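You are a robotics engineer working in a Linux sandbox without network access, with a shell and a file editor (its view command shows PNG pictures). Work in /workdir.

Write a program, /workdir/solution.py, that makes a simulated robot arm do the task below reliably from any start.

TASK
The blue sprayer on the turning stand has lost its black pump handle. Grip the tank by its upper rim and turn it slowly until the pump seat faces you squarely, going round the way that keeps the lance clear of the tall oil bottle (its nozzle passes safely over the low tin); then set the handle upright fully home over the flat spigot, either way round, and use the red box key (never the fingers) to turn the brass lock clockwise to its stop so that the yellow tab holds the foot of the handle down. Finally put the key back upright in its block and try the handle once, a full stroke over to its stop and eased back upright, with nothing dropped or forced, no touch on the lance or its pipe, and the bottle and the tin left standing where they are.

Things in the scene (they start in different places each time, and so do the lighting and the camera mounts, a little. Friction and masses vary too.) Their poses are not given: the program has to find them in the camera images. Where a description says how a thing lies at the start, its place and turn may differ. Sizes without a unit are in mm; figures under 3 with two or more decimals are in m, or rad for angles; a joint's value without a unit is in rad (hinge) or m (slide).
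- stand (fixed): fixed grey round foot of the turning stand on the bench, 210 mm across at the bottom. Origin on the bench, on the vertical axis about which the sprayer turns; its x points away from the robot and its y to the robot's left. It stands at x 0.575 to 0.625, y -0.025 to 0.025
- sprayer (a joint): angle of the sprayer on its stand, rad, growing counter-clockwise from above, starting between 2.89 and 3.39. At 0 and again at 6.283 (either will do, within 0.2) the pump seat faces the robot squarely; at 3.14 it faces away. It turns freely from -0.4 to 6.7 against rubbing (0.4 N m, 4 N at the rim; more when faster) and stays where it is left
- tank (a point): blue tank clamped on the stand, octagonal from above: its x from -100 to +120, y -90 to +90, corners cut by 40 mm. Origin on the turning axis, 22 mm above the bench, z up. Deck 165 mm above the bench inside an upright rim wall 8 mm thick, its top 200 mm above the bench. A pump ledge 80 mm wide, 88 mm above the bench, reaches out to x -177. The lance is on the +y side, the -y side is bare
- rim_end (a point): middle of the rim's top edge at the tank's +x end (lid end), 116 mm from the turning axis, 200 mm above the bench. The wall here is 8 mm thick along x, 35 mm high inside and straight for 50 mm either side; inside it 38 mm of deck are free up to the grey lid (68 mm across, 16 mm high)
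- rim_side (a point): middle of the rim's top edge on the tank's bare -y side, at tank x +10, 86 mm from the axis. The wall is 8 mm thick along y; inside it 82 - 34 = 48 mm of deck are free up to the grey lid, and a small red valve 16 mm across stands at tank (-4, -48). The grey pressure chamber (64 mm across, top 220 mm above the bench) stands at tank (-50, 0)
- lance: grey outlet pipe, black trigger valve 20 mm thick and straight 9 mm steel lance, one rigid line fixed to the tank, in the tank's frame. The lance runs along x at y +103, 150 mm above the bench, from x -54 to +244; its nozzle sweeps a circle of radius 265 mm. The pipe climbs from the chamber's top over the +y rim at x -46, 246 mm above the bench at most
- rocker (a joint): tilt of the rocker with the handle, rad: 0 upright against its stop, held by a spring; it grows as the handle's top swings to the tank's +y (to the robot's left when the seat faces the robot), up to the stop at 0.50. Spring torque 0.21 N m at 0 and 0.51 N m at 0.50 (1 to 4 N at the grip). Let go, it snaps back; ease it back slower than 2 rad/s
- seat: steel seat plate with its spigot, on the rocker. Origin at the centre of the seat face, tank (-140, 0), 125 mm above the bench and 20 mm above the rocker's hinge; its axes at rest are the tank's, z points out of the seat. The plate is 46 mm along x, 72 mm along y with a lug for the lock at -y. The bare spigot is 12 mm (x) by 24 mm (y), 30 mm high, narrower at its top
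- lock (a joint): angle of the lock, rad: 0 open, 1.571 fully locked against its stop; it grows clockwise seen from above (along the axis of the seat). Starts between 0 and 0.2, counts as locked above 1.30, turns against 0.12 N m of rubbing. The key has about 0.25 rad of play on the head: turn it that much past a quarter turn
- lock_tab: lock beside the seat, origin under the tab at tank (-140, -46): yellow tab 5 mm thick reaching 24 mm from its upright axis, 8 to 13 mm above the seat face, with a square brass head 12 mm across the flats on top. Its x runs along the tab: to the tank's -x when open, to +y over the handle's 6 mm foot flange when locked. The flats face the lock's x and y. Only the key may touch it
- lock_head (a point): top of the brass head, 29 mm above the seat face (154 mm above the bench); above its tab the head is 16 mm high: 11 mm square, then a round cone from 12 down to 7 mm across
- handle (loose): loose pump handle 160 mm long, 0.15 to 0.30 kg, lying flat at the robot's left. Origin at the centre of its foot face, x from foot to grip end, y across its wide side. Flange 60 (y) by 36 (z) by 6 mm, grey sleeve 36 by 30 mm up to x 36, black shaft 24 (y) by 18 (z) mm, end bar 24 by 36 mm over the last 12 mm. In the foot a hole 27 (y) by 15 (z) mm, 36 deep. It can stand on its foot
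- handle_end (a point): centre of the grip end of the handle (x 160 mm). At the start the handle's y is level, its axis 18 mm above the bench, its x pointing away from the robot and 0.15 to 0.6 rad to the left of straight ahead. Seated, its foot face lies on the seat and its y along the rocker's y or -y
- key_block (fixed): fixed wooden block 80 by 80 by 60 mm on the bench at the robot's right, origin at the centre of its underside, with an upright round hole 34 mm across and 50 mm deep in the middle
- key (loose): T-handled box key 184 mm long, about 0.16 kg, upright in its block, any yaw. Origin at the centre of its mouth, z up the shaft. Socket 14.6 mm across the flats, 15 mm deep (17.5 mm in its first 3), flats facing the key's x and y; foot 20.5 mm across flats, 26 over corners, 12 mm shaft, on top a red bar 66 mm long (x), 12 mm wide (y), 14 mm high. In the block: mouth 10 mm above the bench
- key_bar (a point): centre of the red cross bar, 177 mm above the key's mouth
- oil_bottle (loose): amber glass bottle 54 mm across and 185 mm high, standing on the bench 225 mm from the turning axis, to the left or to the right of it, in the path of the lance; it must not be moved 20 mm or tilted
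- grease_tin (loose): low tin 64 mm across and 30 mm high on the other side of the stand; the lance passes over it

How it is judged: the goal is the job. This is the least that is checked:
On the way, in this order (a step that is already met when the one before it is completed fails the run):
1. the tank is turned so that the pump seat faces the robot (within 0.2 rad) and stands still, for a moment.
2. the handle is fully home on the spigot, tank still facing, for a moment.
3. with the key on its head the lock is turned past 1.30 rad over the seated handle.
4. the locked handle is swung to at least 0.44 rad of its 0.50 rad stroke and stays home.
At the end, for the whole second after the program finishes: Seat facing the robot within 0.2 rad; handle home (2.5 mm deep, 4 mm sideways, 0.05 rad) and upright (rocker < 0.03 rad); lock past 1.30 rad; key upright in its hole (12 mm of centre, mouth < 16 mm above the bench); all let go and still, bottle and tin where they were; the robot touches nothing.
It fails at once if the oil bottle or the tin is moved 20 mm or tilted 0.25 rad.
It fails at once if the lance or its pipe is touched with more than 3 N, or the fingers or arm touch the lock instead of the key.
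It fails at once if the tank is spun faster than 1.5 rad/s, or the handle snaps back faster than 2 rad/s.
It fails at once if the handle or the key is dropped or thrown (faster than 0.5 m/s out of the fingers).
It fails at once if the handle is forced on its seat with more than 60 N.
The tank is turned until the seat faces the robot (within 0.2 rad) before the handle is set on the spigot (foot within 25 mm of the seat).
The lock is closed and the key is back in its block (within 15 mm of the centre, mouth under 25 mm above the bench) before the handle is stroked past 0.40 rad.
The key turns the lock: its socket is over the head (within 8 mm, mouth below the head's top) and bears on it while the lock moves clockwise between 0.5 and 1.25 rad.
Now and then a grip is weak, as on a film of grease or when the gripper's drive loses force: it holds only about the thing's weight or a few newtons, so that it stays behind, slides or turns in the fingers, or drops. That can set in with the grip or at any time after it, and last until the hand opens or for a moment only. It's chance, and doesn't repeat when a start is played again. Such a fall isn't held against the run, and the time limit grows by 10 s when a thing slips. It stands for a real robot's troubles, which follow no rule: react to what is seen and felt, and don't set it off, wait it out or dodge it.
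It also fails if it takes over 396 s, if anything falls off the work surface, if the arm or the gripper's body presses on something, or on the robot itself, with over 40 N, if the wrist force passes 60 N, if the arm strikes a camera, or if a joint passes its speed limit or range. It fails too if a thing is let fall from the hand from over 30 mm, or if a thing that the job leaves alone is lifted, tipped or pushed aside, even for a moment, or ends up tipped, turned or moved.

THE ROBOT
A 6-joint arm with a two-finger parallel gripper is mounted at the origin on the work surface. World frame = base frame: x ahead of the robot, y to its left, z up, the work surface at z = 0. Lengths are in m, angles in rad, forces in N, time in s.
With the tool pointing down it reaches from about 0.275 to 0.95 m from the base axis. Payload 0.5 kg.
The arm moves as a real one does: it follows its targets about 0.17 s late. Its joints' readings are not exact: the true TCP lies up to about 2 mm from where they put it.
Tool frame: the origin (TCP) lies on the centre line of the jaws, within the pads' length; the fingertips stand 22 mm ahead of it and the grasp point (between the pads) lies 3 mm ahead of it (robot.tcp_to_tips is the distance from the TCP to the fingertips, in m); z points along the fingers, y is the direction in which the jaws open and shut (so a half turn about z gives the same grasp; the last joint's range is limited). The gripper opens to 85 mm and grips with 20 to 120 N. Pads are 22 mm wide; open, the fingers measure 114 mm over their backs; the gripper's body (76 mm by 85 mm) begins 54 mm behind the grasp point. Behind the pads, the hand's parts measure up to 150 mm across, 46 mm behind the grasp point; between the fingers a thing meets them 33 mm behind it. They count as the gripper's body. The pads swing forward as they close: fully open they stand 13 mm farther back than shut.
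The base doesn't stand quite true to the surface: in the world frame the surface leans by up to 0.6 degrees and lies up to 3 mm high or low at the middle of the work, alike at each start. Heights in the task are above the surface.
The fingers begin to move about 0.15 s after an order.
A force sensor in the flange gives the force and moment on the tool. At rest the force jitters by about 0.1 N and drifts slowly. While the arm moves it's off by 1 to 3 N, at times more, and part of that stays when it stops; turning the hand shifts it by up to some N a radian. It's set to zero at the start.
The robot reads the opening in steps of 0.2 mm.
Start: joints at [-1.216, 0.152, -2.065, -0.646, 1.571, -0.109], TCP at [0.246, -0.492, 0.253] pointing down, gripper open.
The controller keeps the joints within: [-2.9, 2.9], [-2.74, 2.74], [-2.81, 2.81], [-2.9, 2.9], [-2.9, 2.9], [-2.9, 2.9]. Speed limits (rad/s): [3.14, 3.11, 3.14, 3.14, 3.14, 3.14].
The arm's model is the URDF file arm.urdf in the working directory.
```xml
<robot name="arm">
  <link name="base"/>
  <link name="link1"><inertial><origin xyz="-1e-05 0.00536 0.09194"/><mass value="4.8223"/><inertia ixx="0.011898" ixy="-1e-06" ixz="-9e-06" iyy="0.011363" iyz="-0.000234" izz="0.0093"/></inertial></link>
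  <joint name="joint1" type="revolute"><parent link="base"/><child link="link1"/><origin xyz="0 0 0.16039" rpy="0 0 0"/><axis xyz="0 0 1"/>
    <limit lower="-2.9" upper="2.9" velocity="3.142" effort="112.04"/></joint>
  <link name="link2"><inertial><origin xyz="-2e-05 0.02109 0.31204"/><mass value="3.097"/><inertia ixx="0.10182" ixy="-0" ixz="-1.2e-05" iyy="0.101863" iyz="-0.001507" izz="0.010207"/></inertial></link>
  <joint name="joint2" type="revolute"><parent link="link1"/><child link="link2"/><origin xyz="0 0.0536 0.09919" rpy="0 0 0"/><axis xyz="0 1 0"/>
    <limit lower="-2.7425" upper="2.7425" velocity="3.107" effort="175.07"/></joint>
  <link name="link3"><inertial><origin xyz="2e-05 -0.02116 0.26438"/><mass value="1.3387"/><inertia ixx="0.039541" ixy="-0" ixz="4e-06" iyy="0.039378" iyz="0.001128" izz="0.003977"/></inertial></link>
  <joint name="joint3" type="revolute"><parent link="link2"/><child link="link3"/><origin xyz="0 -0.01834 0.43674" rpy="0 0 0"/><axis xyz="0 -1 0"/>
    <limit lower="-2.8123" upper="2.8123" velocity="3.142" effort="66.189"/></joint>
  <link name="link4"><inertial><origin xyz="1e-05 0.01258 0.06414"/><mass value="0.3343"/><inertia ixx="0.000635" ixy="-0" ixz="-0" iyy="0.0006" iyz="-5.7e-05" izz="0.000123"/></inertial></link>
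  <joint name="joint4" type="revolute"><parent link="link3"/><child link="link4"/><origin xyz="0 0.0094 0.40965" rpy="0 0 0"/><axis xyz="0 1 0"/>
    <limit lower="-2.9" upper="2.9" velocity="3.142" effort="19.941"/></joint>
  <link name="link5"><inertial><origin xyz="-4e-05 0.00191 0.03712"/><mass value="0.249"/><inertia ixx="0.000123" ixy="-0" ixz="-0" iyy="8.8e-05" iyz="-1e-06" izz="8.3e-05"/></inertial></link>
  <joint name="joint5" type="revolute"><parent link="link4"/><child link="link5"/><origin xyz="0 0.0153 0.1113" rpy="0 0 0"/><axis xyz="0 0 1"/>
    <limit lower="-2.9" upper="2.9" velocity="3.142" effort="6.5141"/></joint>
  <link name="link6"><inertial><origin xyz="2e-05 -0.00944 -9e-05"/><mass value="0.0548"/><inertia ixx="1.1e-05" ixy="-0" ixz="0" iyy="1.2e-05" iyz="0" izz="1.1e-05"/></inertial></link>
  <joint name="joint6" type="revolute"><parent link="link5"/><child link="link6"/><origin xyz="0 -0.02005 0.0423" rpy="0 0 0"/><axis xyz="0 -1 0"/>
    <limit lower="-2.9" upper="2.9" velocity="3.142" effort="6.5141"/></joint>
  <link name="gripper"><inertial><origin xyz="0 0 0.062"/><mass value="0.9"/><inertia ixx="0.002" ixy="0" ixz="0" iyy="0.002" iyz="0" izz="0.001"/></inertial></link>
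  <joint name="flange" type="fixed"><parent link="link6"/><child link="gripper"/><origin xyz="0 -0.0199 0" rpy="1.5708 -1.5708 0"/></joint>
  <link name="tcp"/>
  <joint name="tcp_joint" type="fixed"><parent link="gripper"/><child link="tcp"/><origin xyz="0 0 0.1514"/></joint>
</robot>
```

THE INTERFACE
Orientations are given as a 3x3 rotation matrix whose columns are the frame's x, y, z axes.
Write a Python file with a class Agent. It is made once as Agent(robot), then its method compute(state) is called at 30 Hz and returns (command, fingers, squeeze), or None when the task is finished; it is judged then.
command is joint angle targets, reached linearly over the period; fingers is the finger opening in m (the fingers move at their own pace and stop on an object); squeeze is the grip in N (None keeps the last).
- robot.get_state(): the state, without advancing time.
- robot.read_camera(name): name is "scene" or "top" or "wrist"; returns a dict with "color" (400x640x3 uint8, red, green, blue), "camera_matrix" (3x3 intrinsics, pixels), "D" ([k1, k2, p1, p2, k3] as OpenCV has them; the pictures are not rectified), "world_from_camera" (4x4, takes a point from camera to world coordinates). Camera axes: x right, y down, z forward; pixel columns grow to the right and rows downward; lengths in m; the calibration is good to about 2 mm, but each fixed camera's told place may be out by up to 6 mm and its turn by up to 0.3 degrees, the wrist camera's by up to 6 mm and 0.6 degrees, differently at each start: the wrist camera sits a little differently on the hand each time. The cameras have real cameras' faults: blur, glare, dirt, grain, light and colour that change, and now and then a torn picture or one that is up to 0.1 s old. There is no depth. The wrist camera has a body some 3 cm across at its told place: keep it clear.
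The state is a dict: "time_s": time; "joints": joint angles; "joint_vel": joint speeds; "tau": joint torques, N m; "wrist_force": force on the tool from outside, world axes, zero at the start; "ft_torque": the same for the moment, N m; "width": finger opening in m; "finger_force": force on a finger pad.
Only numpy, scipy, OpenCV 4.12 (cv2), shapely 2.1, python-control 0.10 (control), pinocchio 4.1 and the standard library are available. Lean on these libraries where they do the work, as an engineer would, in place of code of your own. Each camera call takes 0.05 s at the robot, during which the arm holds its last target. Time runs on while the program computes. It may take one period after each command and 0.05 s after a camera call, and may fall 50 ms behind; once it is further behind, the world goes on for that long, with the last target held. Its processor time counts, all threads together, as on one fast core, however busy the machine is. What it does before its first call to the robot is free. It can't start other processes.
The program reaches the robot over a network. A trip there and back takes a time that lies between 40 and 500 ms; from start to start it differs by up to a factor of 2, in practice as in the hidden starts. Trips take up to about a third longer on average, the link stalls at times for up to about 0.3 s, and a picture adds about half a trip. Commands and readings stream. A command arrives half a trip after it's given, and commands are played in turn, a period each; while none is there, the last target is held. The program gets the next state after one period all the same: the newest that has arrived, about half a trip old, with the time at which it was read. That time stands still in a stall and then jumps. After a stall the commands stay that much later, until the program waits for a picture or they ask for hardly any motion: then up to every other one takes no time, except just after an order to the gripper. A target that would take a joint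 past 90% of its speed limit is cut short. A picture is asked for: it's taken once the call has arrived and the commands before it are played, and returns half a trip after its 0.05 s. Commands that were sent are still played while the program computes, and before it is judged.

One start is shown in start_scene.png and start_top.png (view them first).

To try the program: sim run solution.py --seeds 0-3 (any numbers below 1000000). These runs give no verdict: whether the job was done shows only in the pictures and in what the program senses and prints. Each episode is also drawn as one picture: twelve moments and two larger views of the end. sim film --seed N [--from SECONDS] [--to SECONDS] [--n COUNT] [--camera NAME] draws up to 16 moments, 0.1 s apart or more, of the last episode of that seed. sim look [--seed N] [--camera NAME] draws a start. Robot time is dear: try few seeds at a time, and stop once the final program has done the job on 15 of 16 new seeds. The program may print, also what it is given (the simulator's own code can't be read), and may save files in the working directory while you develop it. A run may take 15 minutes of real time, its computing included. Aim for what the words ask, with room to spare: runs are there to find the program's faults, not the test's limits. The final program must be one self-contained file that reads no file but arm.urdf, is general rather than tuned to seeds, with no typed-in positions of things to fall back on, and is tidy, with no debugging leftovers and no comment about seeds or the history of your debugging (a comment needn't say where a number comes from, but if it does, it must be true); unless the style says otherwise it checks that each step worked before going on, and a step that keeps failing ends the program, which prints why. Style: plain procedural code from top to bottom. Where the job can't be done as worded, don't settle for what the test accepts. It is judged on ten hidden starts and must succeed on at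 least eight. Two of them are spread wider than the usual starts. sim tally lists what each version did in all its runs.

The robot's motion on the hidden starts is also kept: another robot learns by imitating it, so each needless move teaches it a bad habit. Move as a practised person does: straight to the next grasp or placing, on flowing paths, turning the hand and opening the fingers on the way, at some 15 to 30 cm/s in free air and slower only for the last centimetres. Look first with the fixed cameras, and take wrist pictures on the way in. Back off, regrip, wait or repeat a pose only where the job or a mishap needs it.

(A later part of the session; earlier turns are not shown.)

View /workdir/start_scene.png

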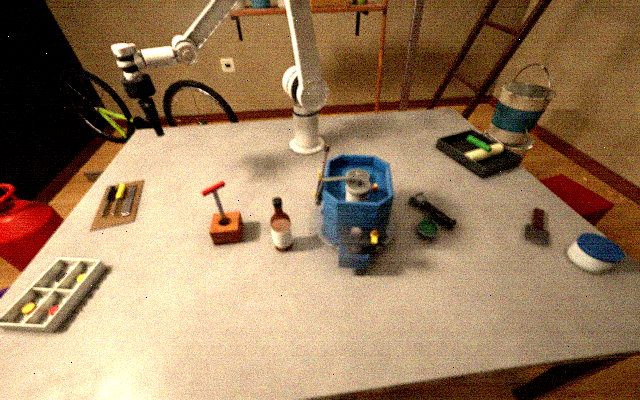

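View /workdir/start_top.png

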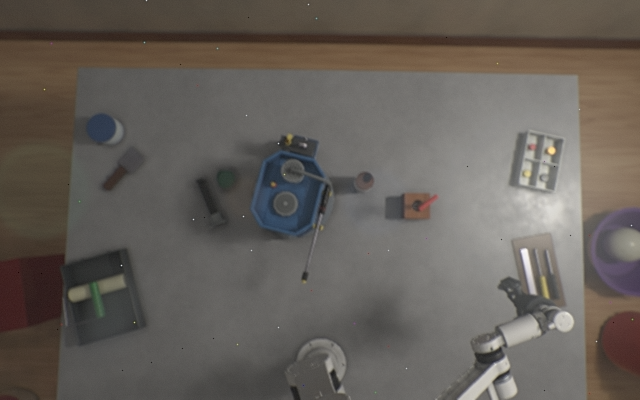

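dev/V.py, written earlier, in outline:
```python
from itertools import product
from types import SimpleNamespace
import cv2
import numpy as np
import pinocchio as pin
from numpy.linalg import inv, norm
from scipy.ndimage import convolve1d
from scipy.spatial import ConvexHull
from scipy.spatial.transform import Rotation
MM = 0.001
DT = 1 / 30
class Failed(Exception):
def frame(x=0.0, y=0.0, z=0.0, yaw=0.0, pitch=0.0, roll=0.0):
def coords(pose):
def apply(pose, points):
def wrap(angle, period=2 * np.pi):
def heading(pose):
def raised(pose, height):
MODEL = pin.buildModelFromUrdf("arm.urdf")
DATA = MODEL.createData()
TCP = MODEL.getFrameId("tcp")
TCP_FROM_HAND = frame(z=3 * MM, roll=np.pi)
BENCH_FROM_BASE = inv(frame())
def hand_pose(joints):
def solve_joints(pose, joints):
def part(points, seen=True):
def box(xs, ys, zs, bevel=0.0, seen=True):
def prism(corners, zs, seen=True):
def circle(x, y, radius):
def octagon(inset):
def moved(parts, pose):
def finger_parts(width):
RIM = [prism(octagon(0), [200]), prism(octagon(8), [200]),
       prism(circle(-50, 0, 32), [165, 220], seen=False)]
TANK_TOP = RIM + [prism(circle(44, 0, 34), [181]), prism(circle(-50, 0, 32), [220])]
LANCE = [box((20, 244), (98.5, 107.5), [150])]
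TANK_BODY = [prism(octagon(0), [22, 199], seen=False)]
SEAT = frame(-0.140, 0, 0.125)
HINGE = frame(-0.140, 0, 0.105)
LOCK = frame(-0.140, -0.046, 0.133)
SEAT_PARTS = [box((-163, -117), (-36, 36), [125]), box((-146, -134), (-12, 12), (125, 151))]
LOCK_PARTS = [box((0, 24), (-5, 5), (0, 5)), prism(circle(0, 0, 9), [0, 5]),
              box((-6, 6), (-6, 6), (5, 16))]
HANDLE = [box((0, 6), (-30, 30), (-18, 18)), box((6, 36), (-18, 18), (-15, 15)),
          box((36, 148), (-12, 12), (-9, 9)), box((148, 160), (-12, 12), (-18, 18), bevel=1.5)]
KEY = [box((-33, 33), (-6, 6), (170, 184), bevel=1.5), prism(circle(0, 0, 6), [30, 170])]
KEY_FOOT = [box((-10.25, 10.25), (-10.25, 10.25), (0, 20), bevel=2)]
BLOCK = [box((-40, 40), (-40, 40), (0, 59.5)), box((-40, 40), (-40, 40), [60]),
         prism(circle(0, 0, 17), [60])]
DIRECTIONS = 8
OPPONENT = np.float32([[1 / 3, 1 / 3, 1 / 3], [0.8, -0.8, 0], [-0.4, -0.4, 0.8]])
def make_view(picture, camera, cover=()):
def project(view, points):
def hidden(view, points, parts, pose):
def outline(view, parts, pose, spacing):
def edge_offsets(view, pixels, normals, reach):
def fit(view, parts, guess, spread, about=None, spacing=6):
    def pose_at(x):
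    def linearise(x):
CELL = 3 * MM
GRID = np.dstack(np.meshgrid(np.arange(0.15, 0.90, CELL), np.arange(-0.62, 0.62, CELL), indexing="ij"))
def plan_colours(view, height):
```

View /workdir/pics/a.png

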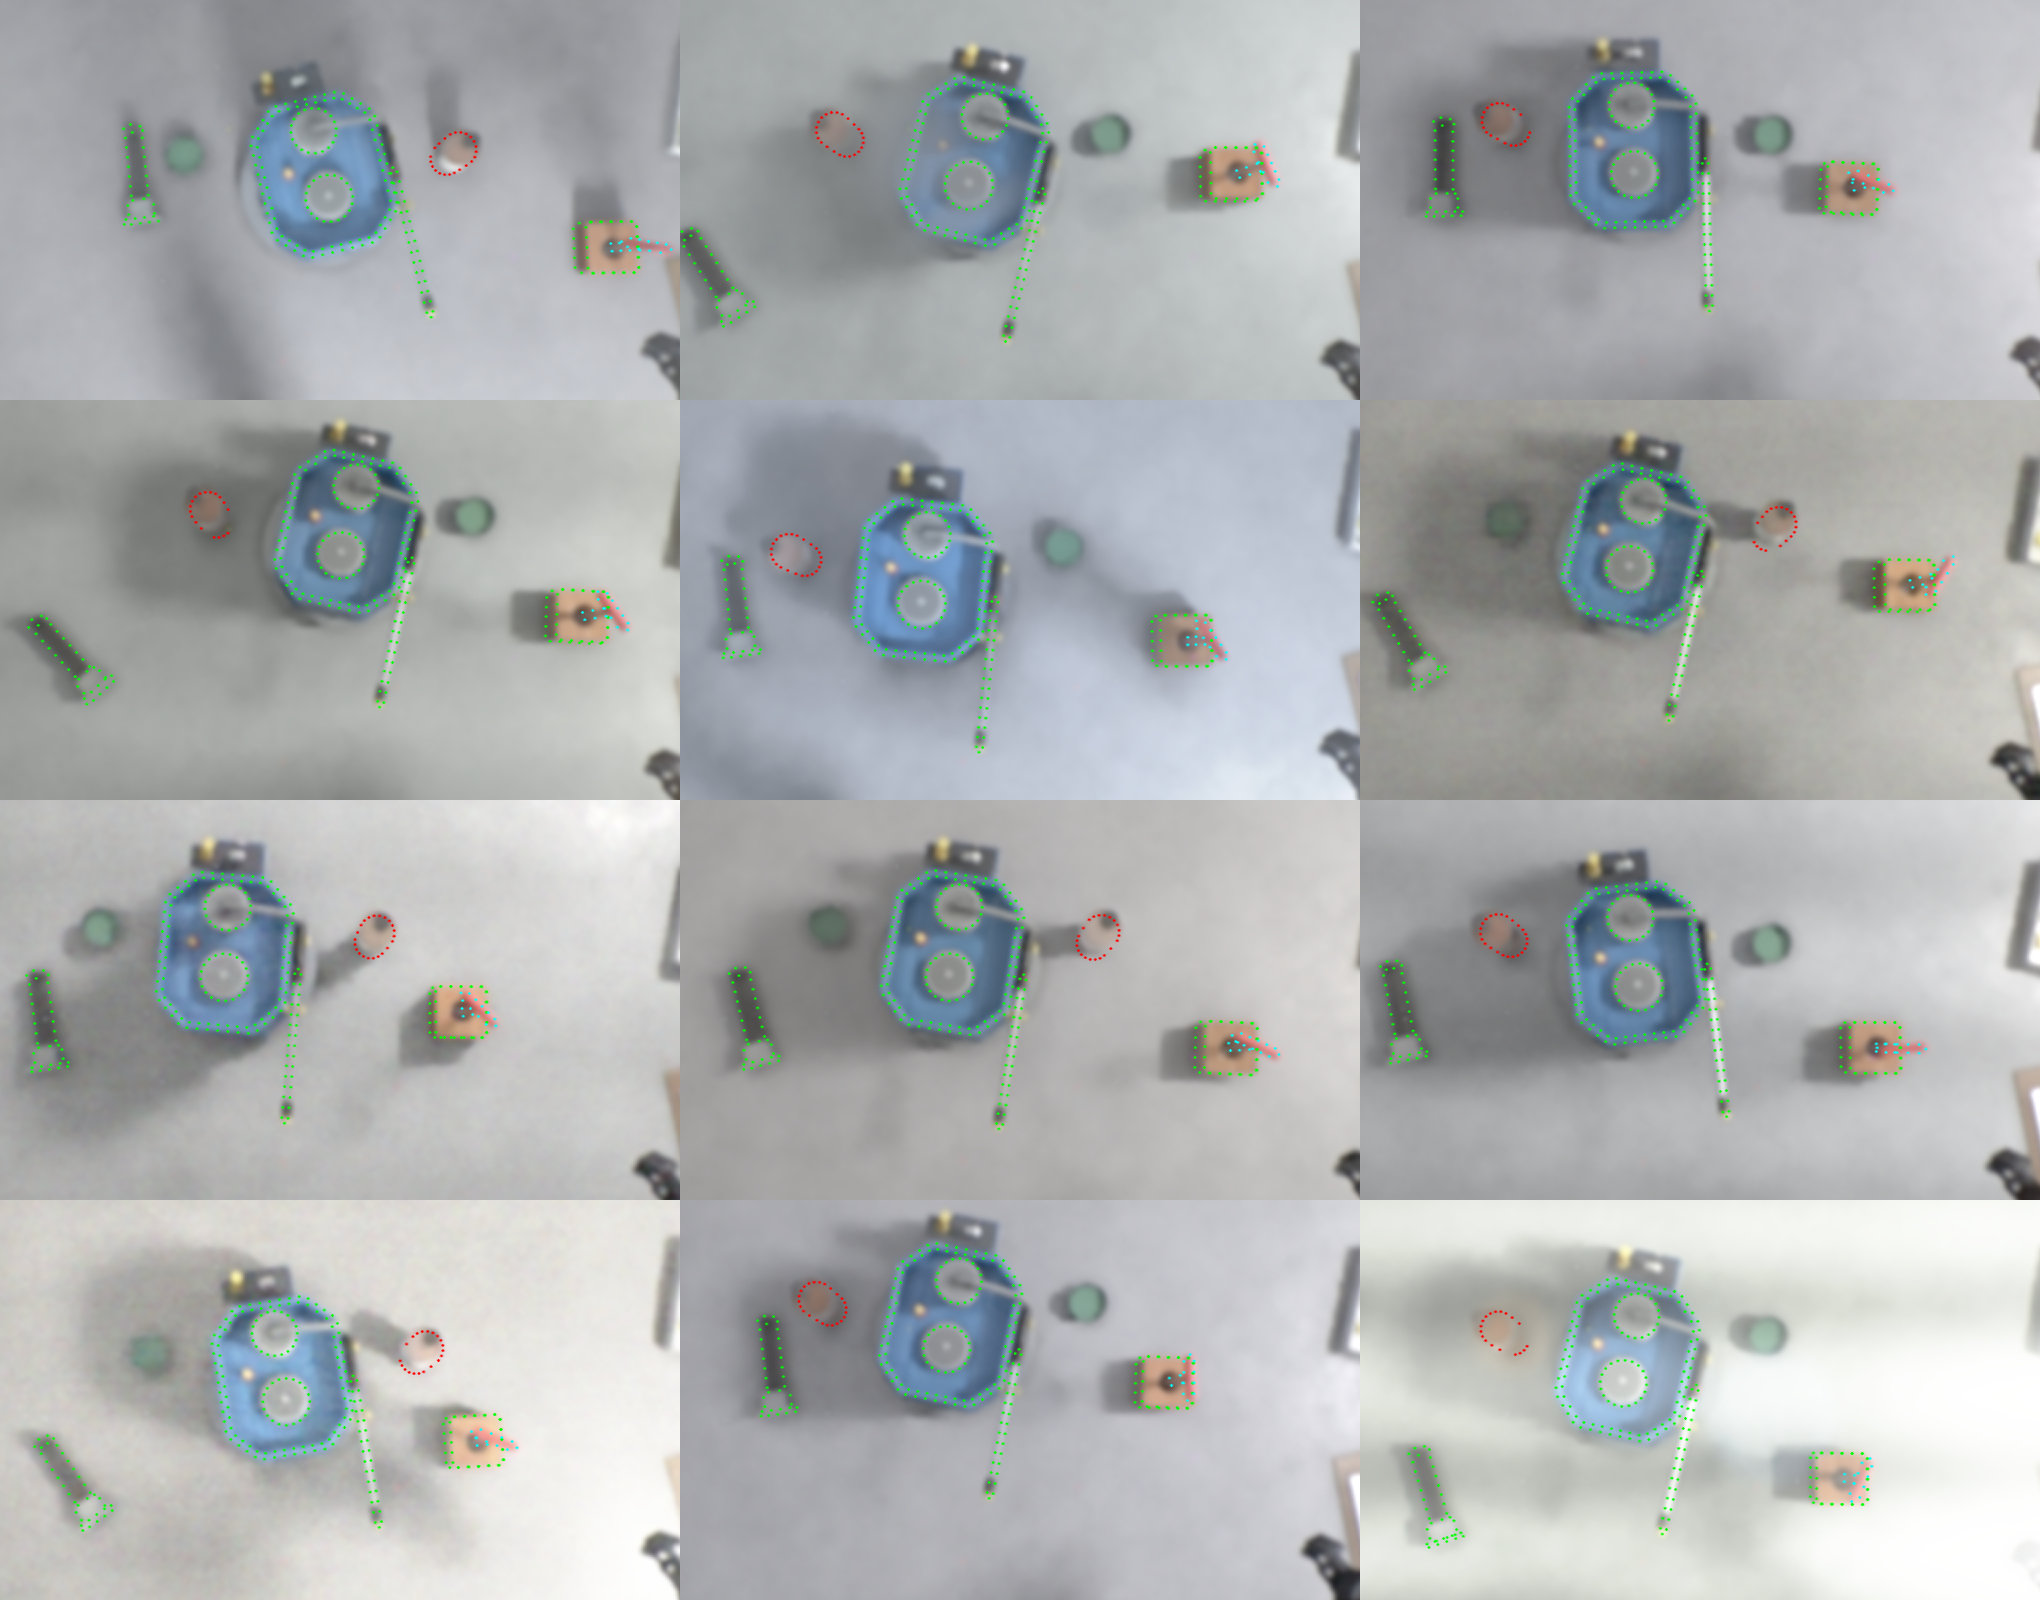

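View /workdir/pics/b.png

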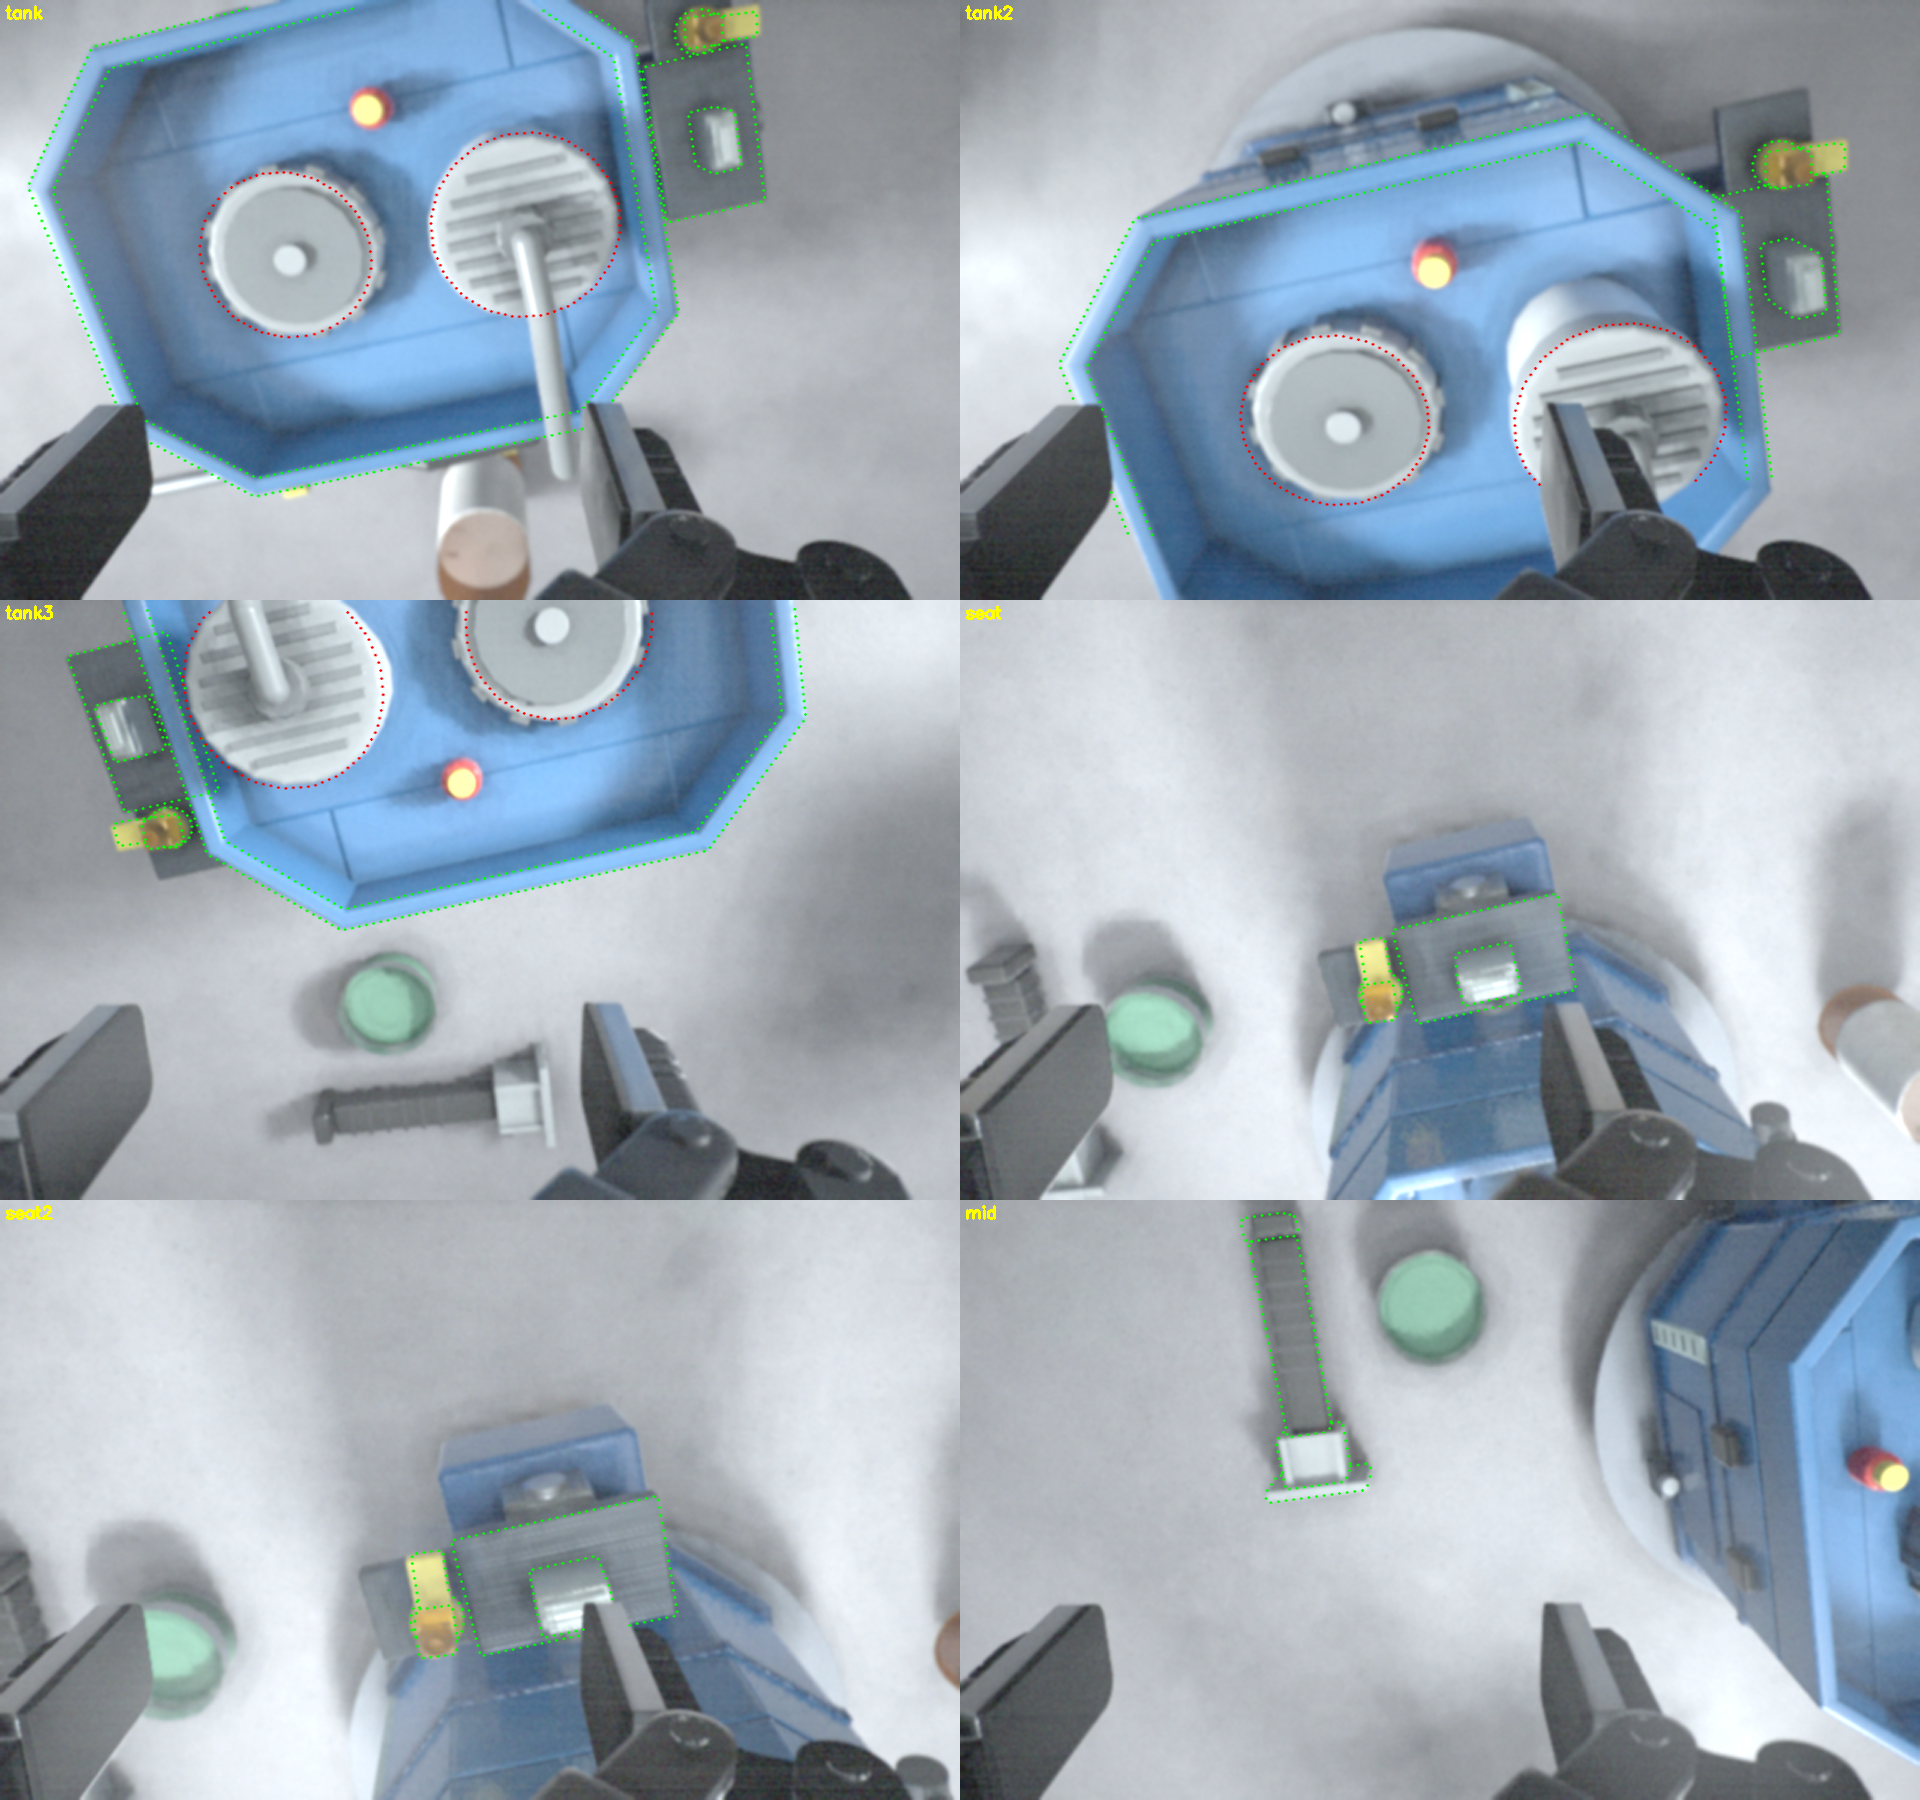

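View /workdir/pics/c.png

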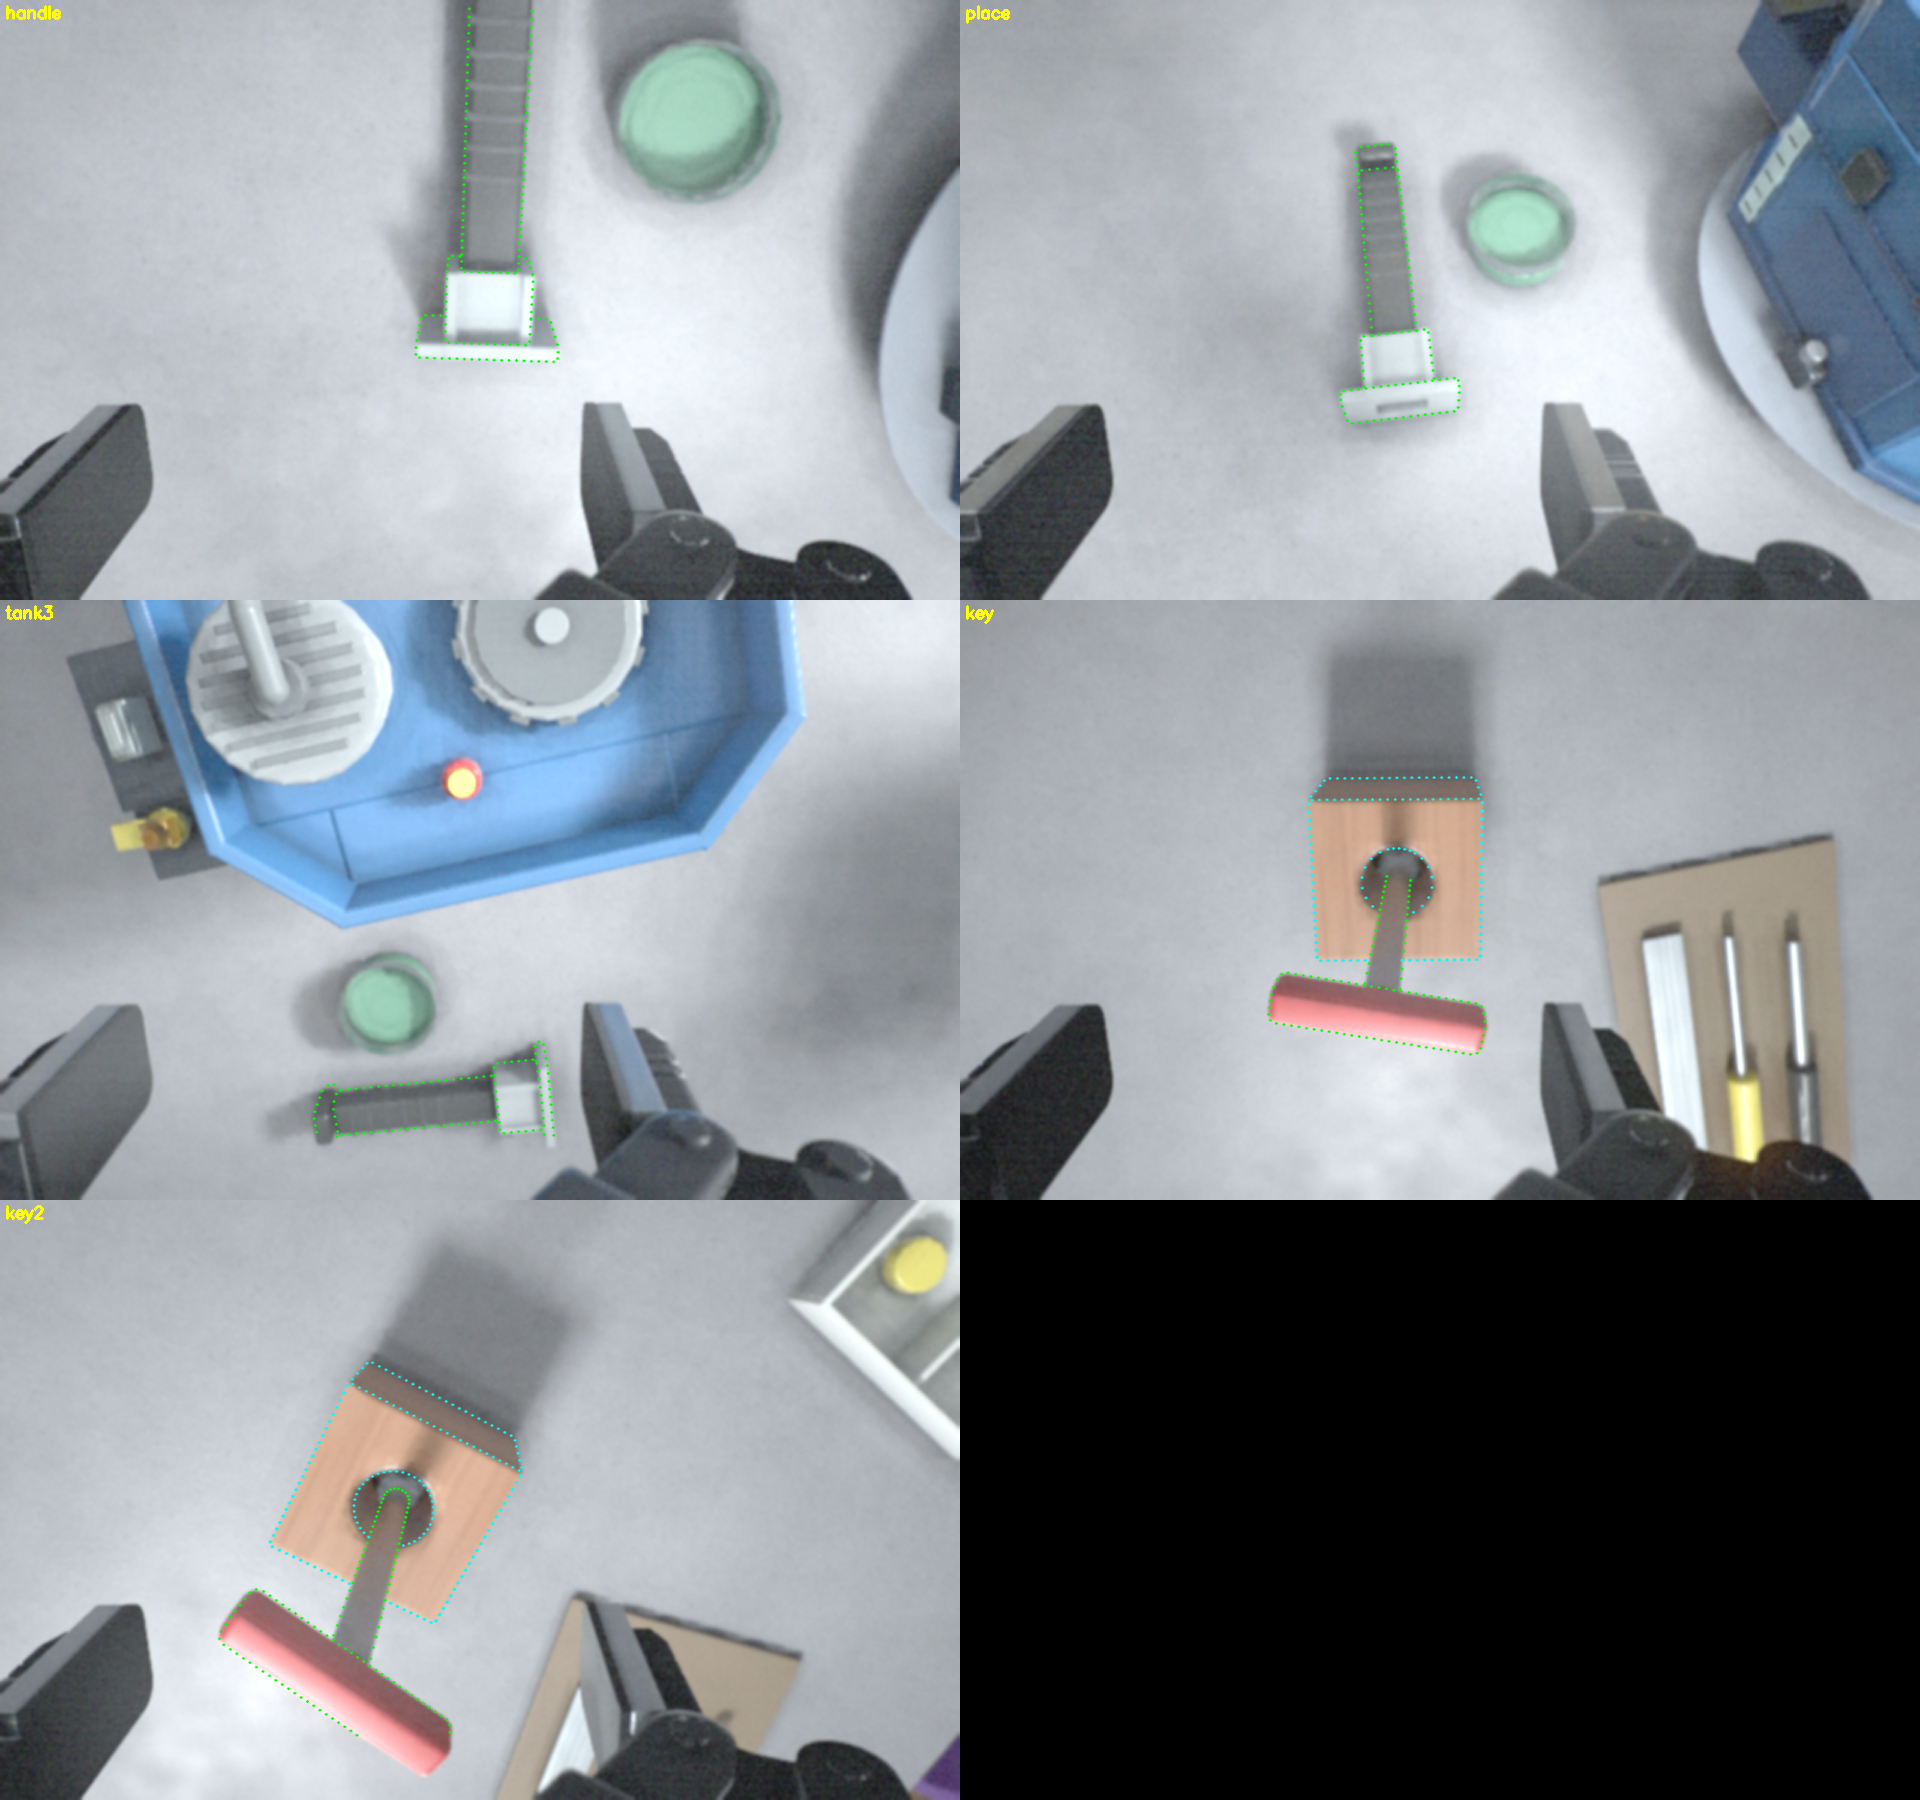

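```bash
cd /workdir/dev; cat > t5.py <<'E'
from V import *
np.set_printoptions(precision=2,suppress=True,linewidth=190)
for sy in (-.07,0,.08):
  for sx in (.35,.37,.39,.42):
    row=[]
    for beta,g in [(45,70),(45,100),(45,135),(40,100),(40,135),(35,70),(35,100),(35,135),(30,135)]:
        worst=np.zeros(6)
        try:
            q=np.array([0,0.2,-2.3,-1.7,1.57,0])
            for x in np.linspace(.5,sx,6): q=solve_joints(frame(x,sy,.125+g*MM+.04,0,-np.radians(beta)),q)
            for h in (.04,.02,0):
                q=solve_joints(frame(sx-.008,sy,.125+g*MM+h,0,-np.radians(beta)),q); worst=np.maximum(worst,abs(q))
            row.append('%.2f/%.2f'%(worst[2],worst[3]))
        except Failed: row.append('    -    ')
    print(sy,sx,*row,q)
E
python t5.py
```

```text
-0.07 0.35 2.94/2.72 2.94/2.40 2.92/2.00 2.92/2.08 2.88/1.72 2.91/2.10 2.89/1.80 2.84/1.50 2.79/1.31 [-0.52 -0.38 -2.79 -1.31  1.82 -0.46]
-0.07 0.37 2.89/2.62 2.89/2.36 2.87/2.03 2.87/2.08 2.84/1.78 2.86/2.08 2.84/1.83 2.80/1.56 2.76/1.37 [-0.48 -0.29 -2.76 -1.37  1.8  -0.42]
-0.07 0.39 2.84/2.54 2.84/2.32 2.82/2.05 2.82/2.07 2.80/1.81 2.81/2.06 2.79/1.84 2.76/1.60 2.72/1.41 [-0.45 -0.22 -2.72 -1.41  1.79 -0.39]
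-0.07 0.42 2.76/2.45 2.76/2.27 2.75/2.05 2.75/2.05 2.73/1.84 2.73/2.02 2.72/1.84 2.69/1.64 2.66/1.45 [-0.41 -0.12 -2.66 -1.45  1.77 -0.36]
0 0.35 2.95/2.91 2.95/2.60 2.94/2.18 2.94/2.25 2.90/1.86 2.92/2.25 2.91/1.93 2.86/1.59 2.82/1.37 [-0.25 -0.38 -2.82 -1.37  1.69 -0.22]
0 0.37 2.90/2.76 2.90/2.51 2.89/2.17 2.89/2.21 2.86/1.89 2.87/2.20 2.86/1.93 2.82/1.64 2.78/1.43 [-0.23 -0.29 -2.78 -1.43  1.68 -0.2 ]
0 0.39 2.85/2.66 2.85/2.44 2.84/2.16 2.83/2.18 2.81/1.90 2.82/2.15 2.81/1.92 2.78/1.67 2.74/1.46 [-0.21 -0.22 -2.74 -1.46  1.68 -0.18]
0 0.42 2.77/2.53 2.77/2.36 2.76/2.13 2.76/2.13 2.74/1.91 2.75/2.09 2.74/1.90 2.71/1.69 2.67/1.50 [-0.19 -0.12 -2.67 -1.5   1.67 -0.17]
0.08 0.35 2.91/2.81 2.91/2.56 2.90/2.21 2.90/2.25 2.87/1.91 2.89/2.24 2.87/1.96 2.84/1.66 2.79/1.43 [ 0.08 -0.31 -2.79 -1.43  1.53  0.07]
0.08 0.37 2.86/2.70 2.86/2.48 2.85/2.19 2.85/2.21 2.83/1.92 2.84/2.18 2.83/1.95 2.79/1.68 2.75/1.47 [ 0.07 -0.24 -2.75 -1.47  1.53  0.06]
0.08 0.39 2.81/2.61 2.81/2.42 2.80/2.17 2.80/2.17 2.78/1.93 2.79/2.14 2.78/1.93 2.75/1.70 2.71/1.49 [ 0.07 -0.17 -2.71 -1.49  1.54  0.06]
0.08 0.42 2.74/2.51 2.74/2.34 2.73/2.13 2.73/2.12 2.71/1.92 2.72/2.08 2.71/1.91 2.69/1.71 2.65/1.52 [ 0.06 -0.09 -2.65 -1.52  1.54  0.05]
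```

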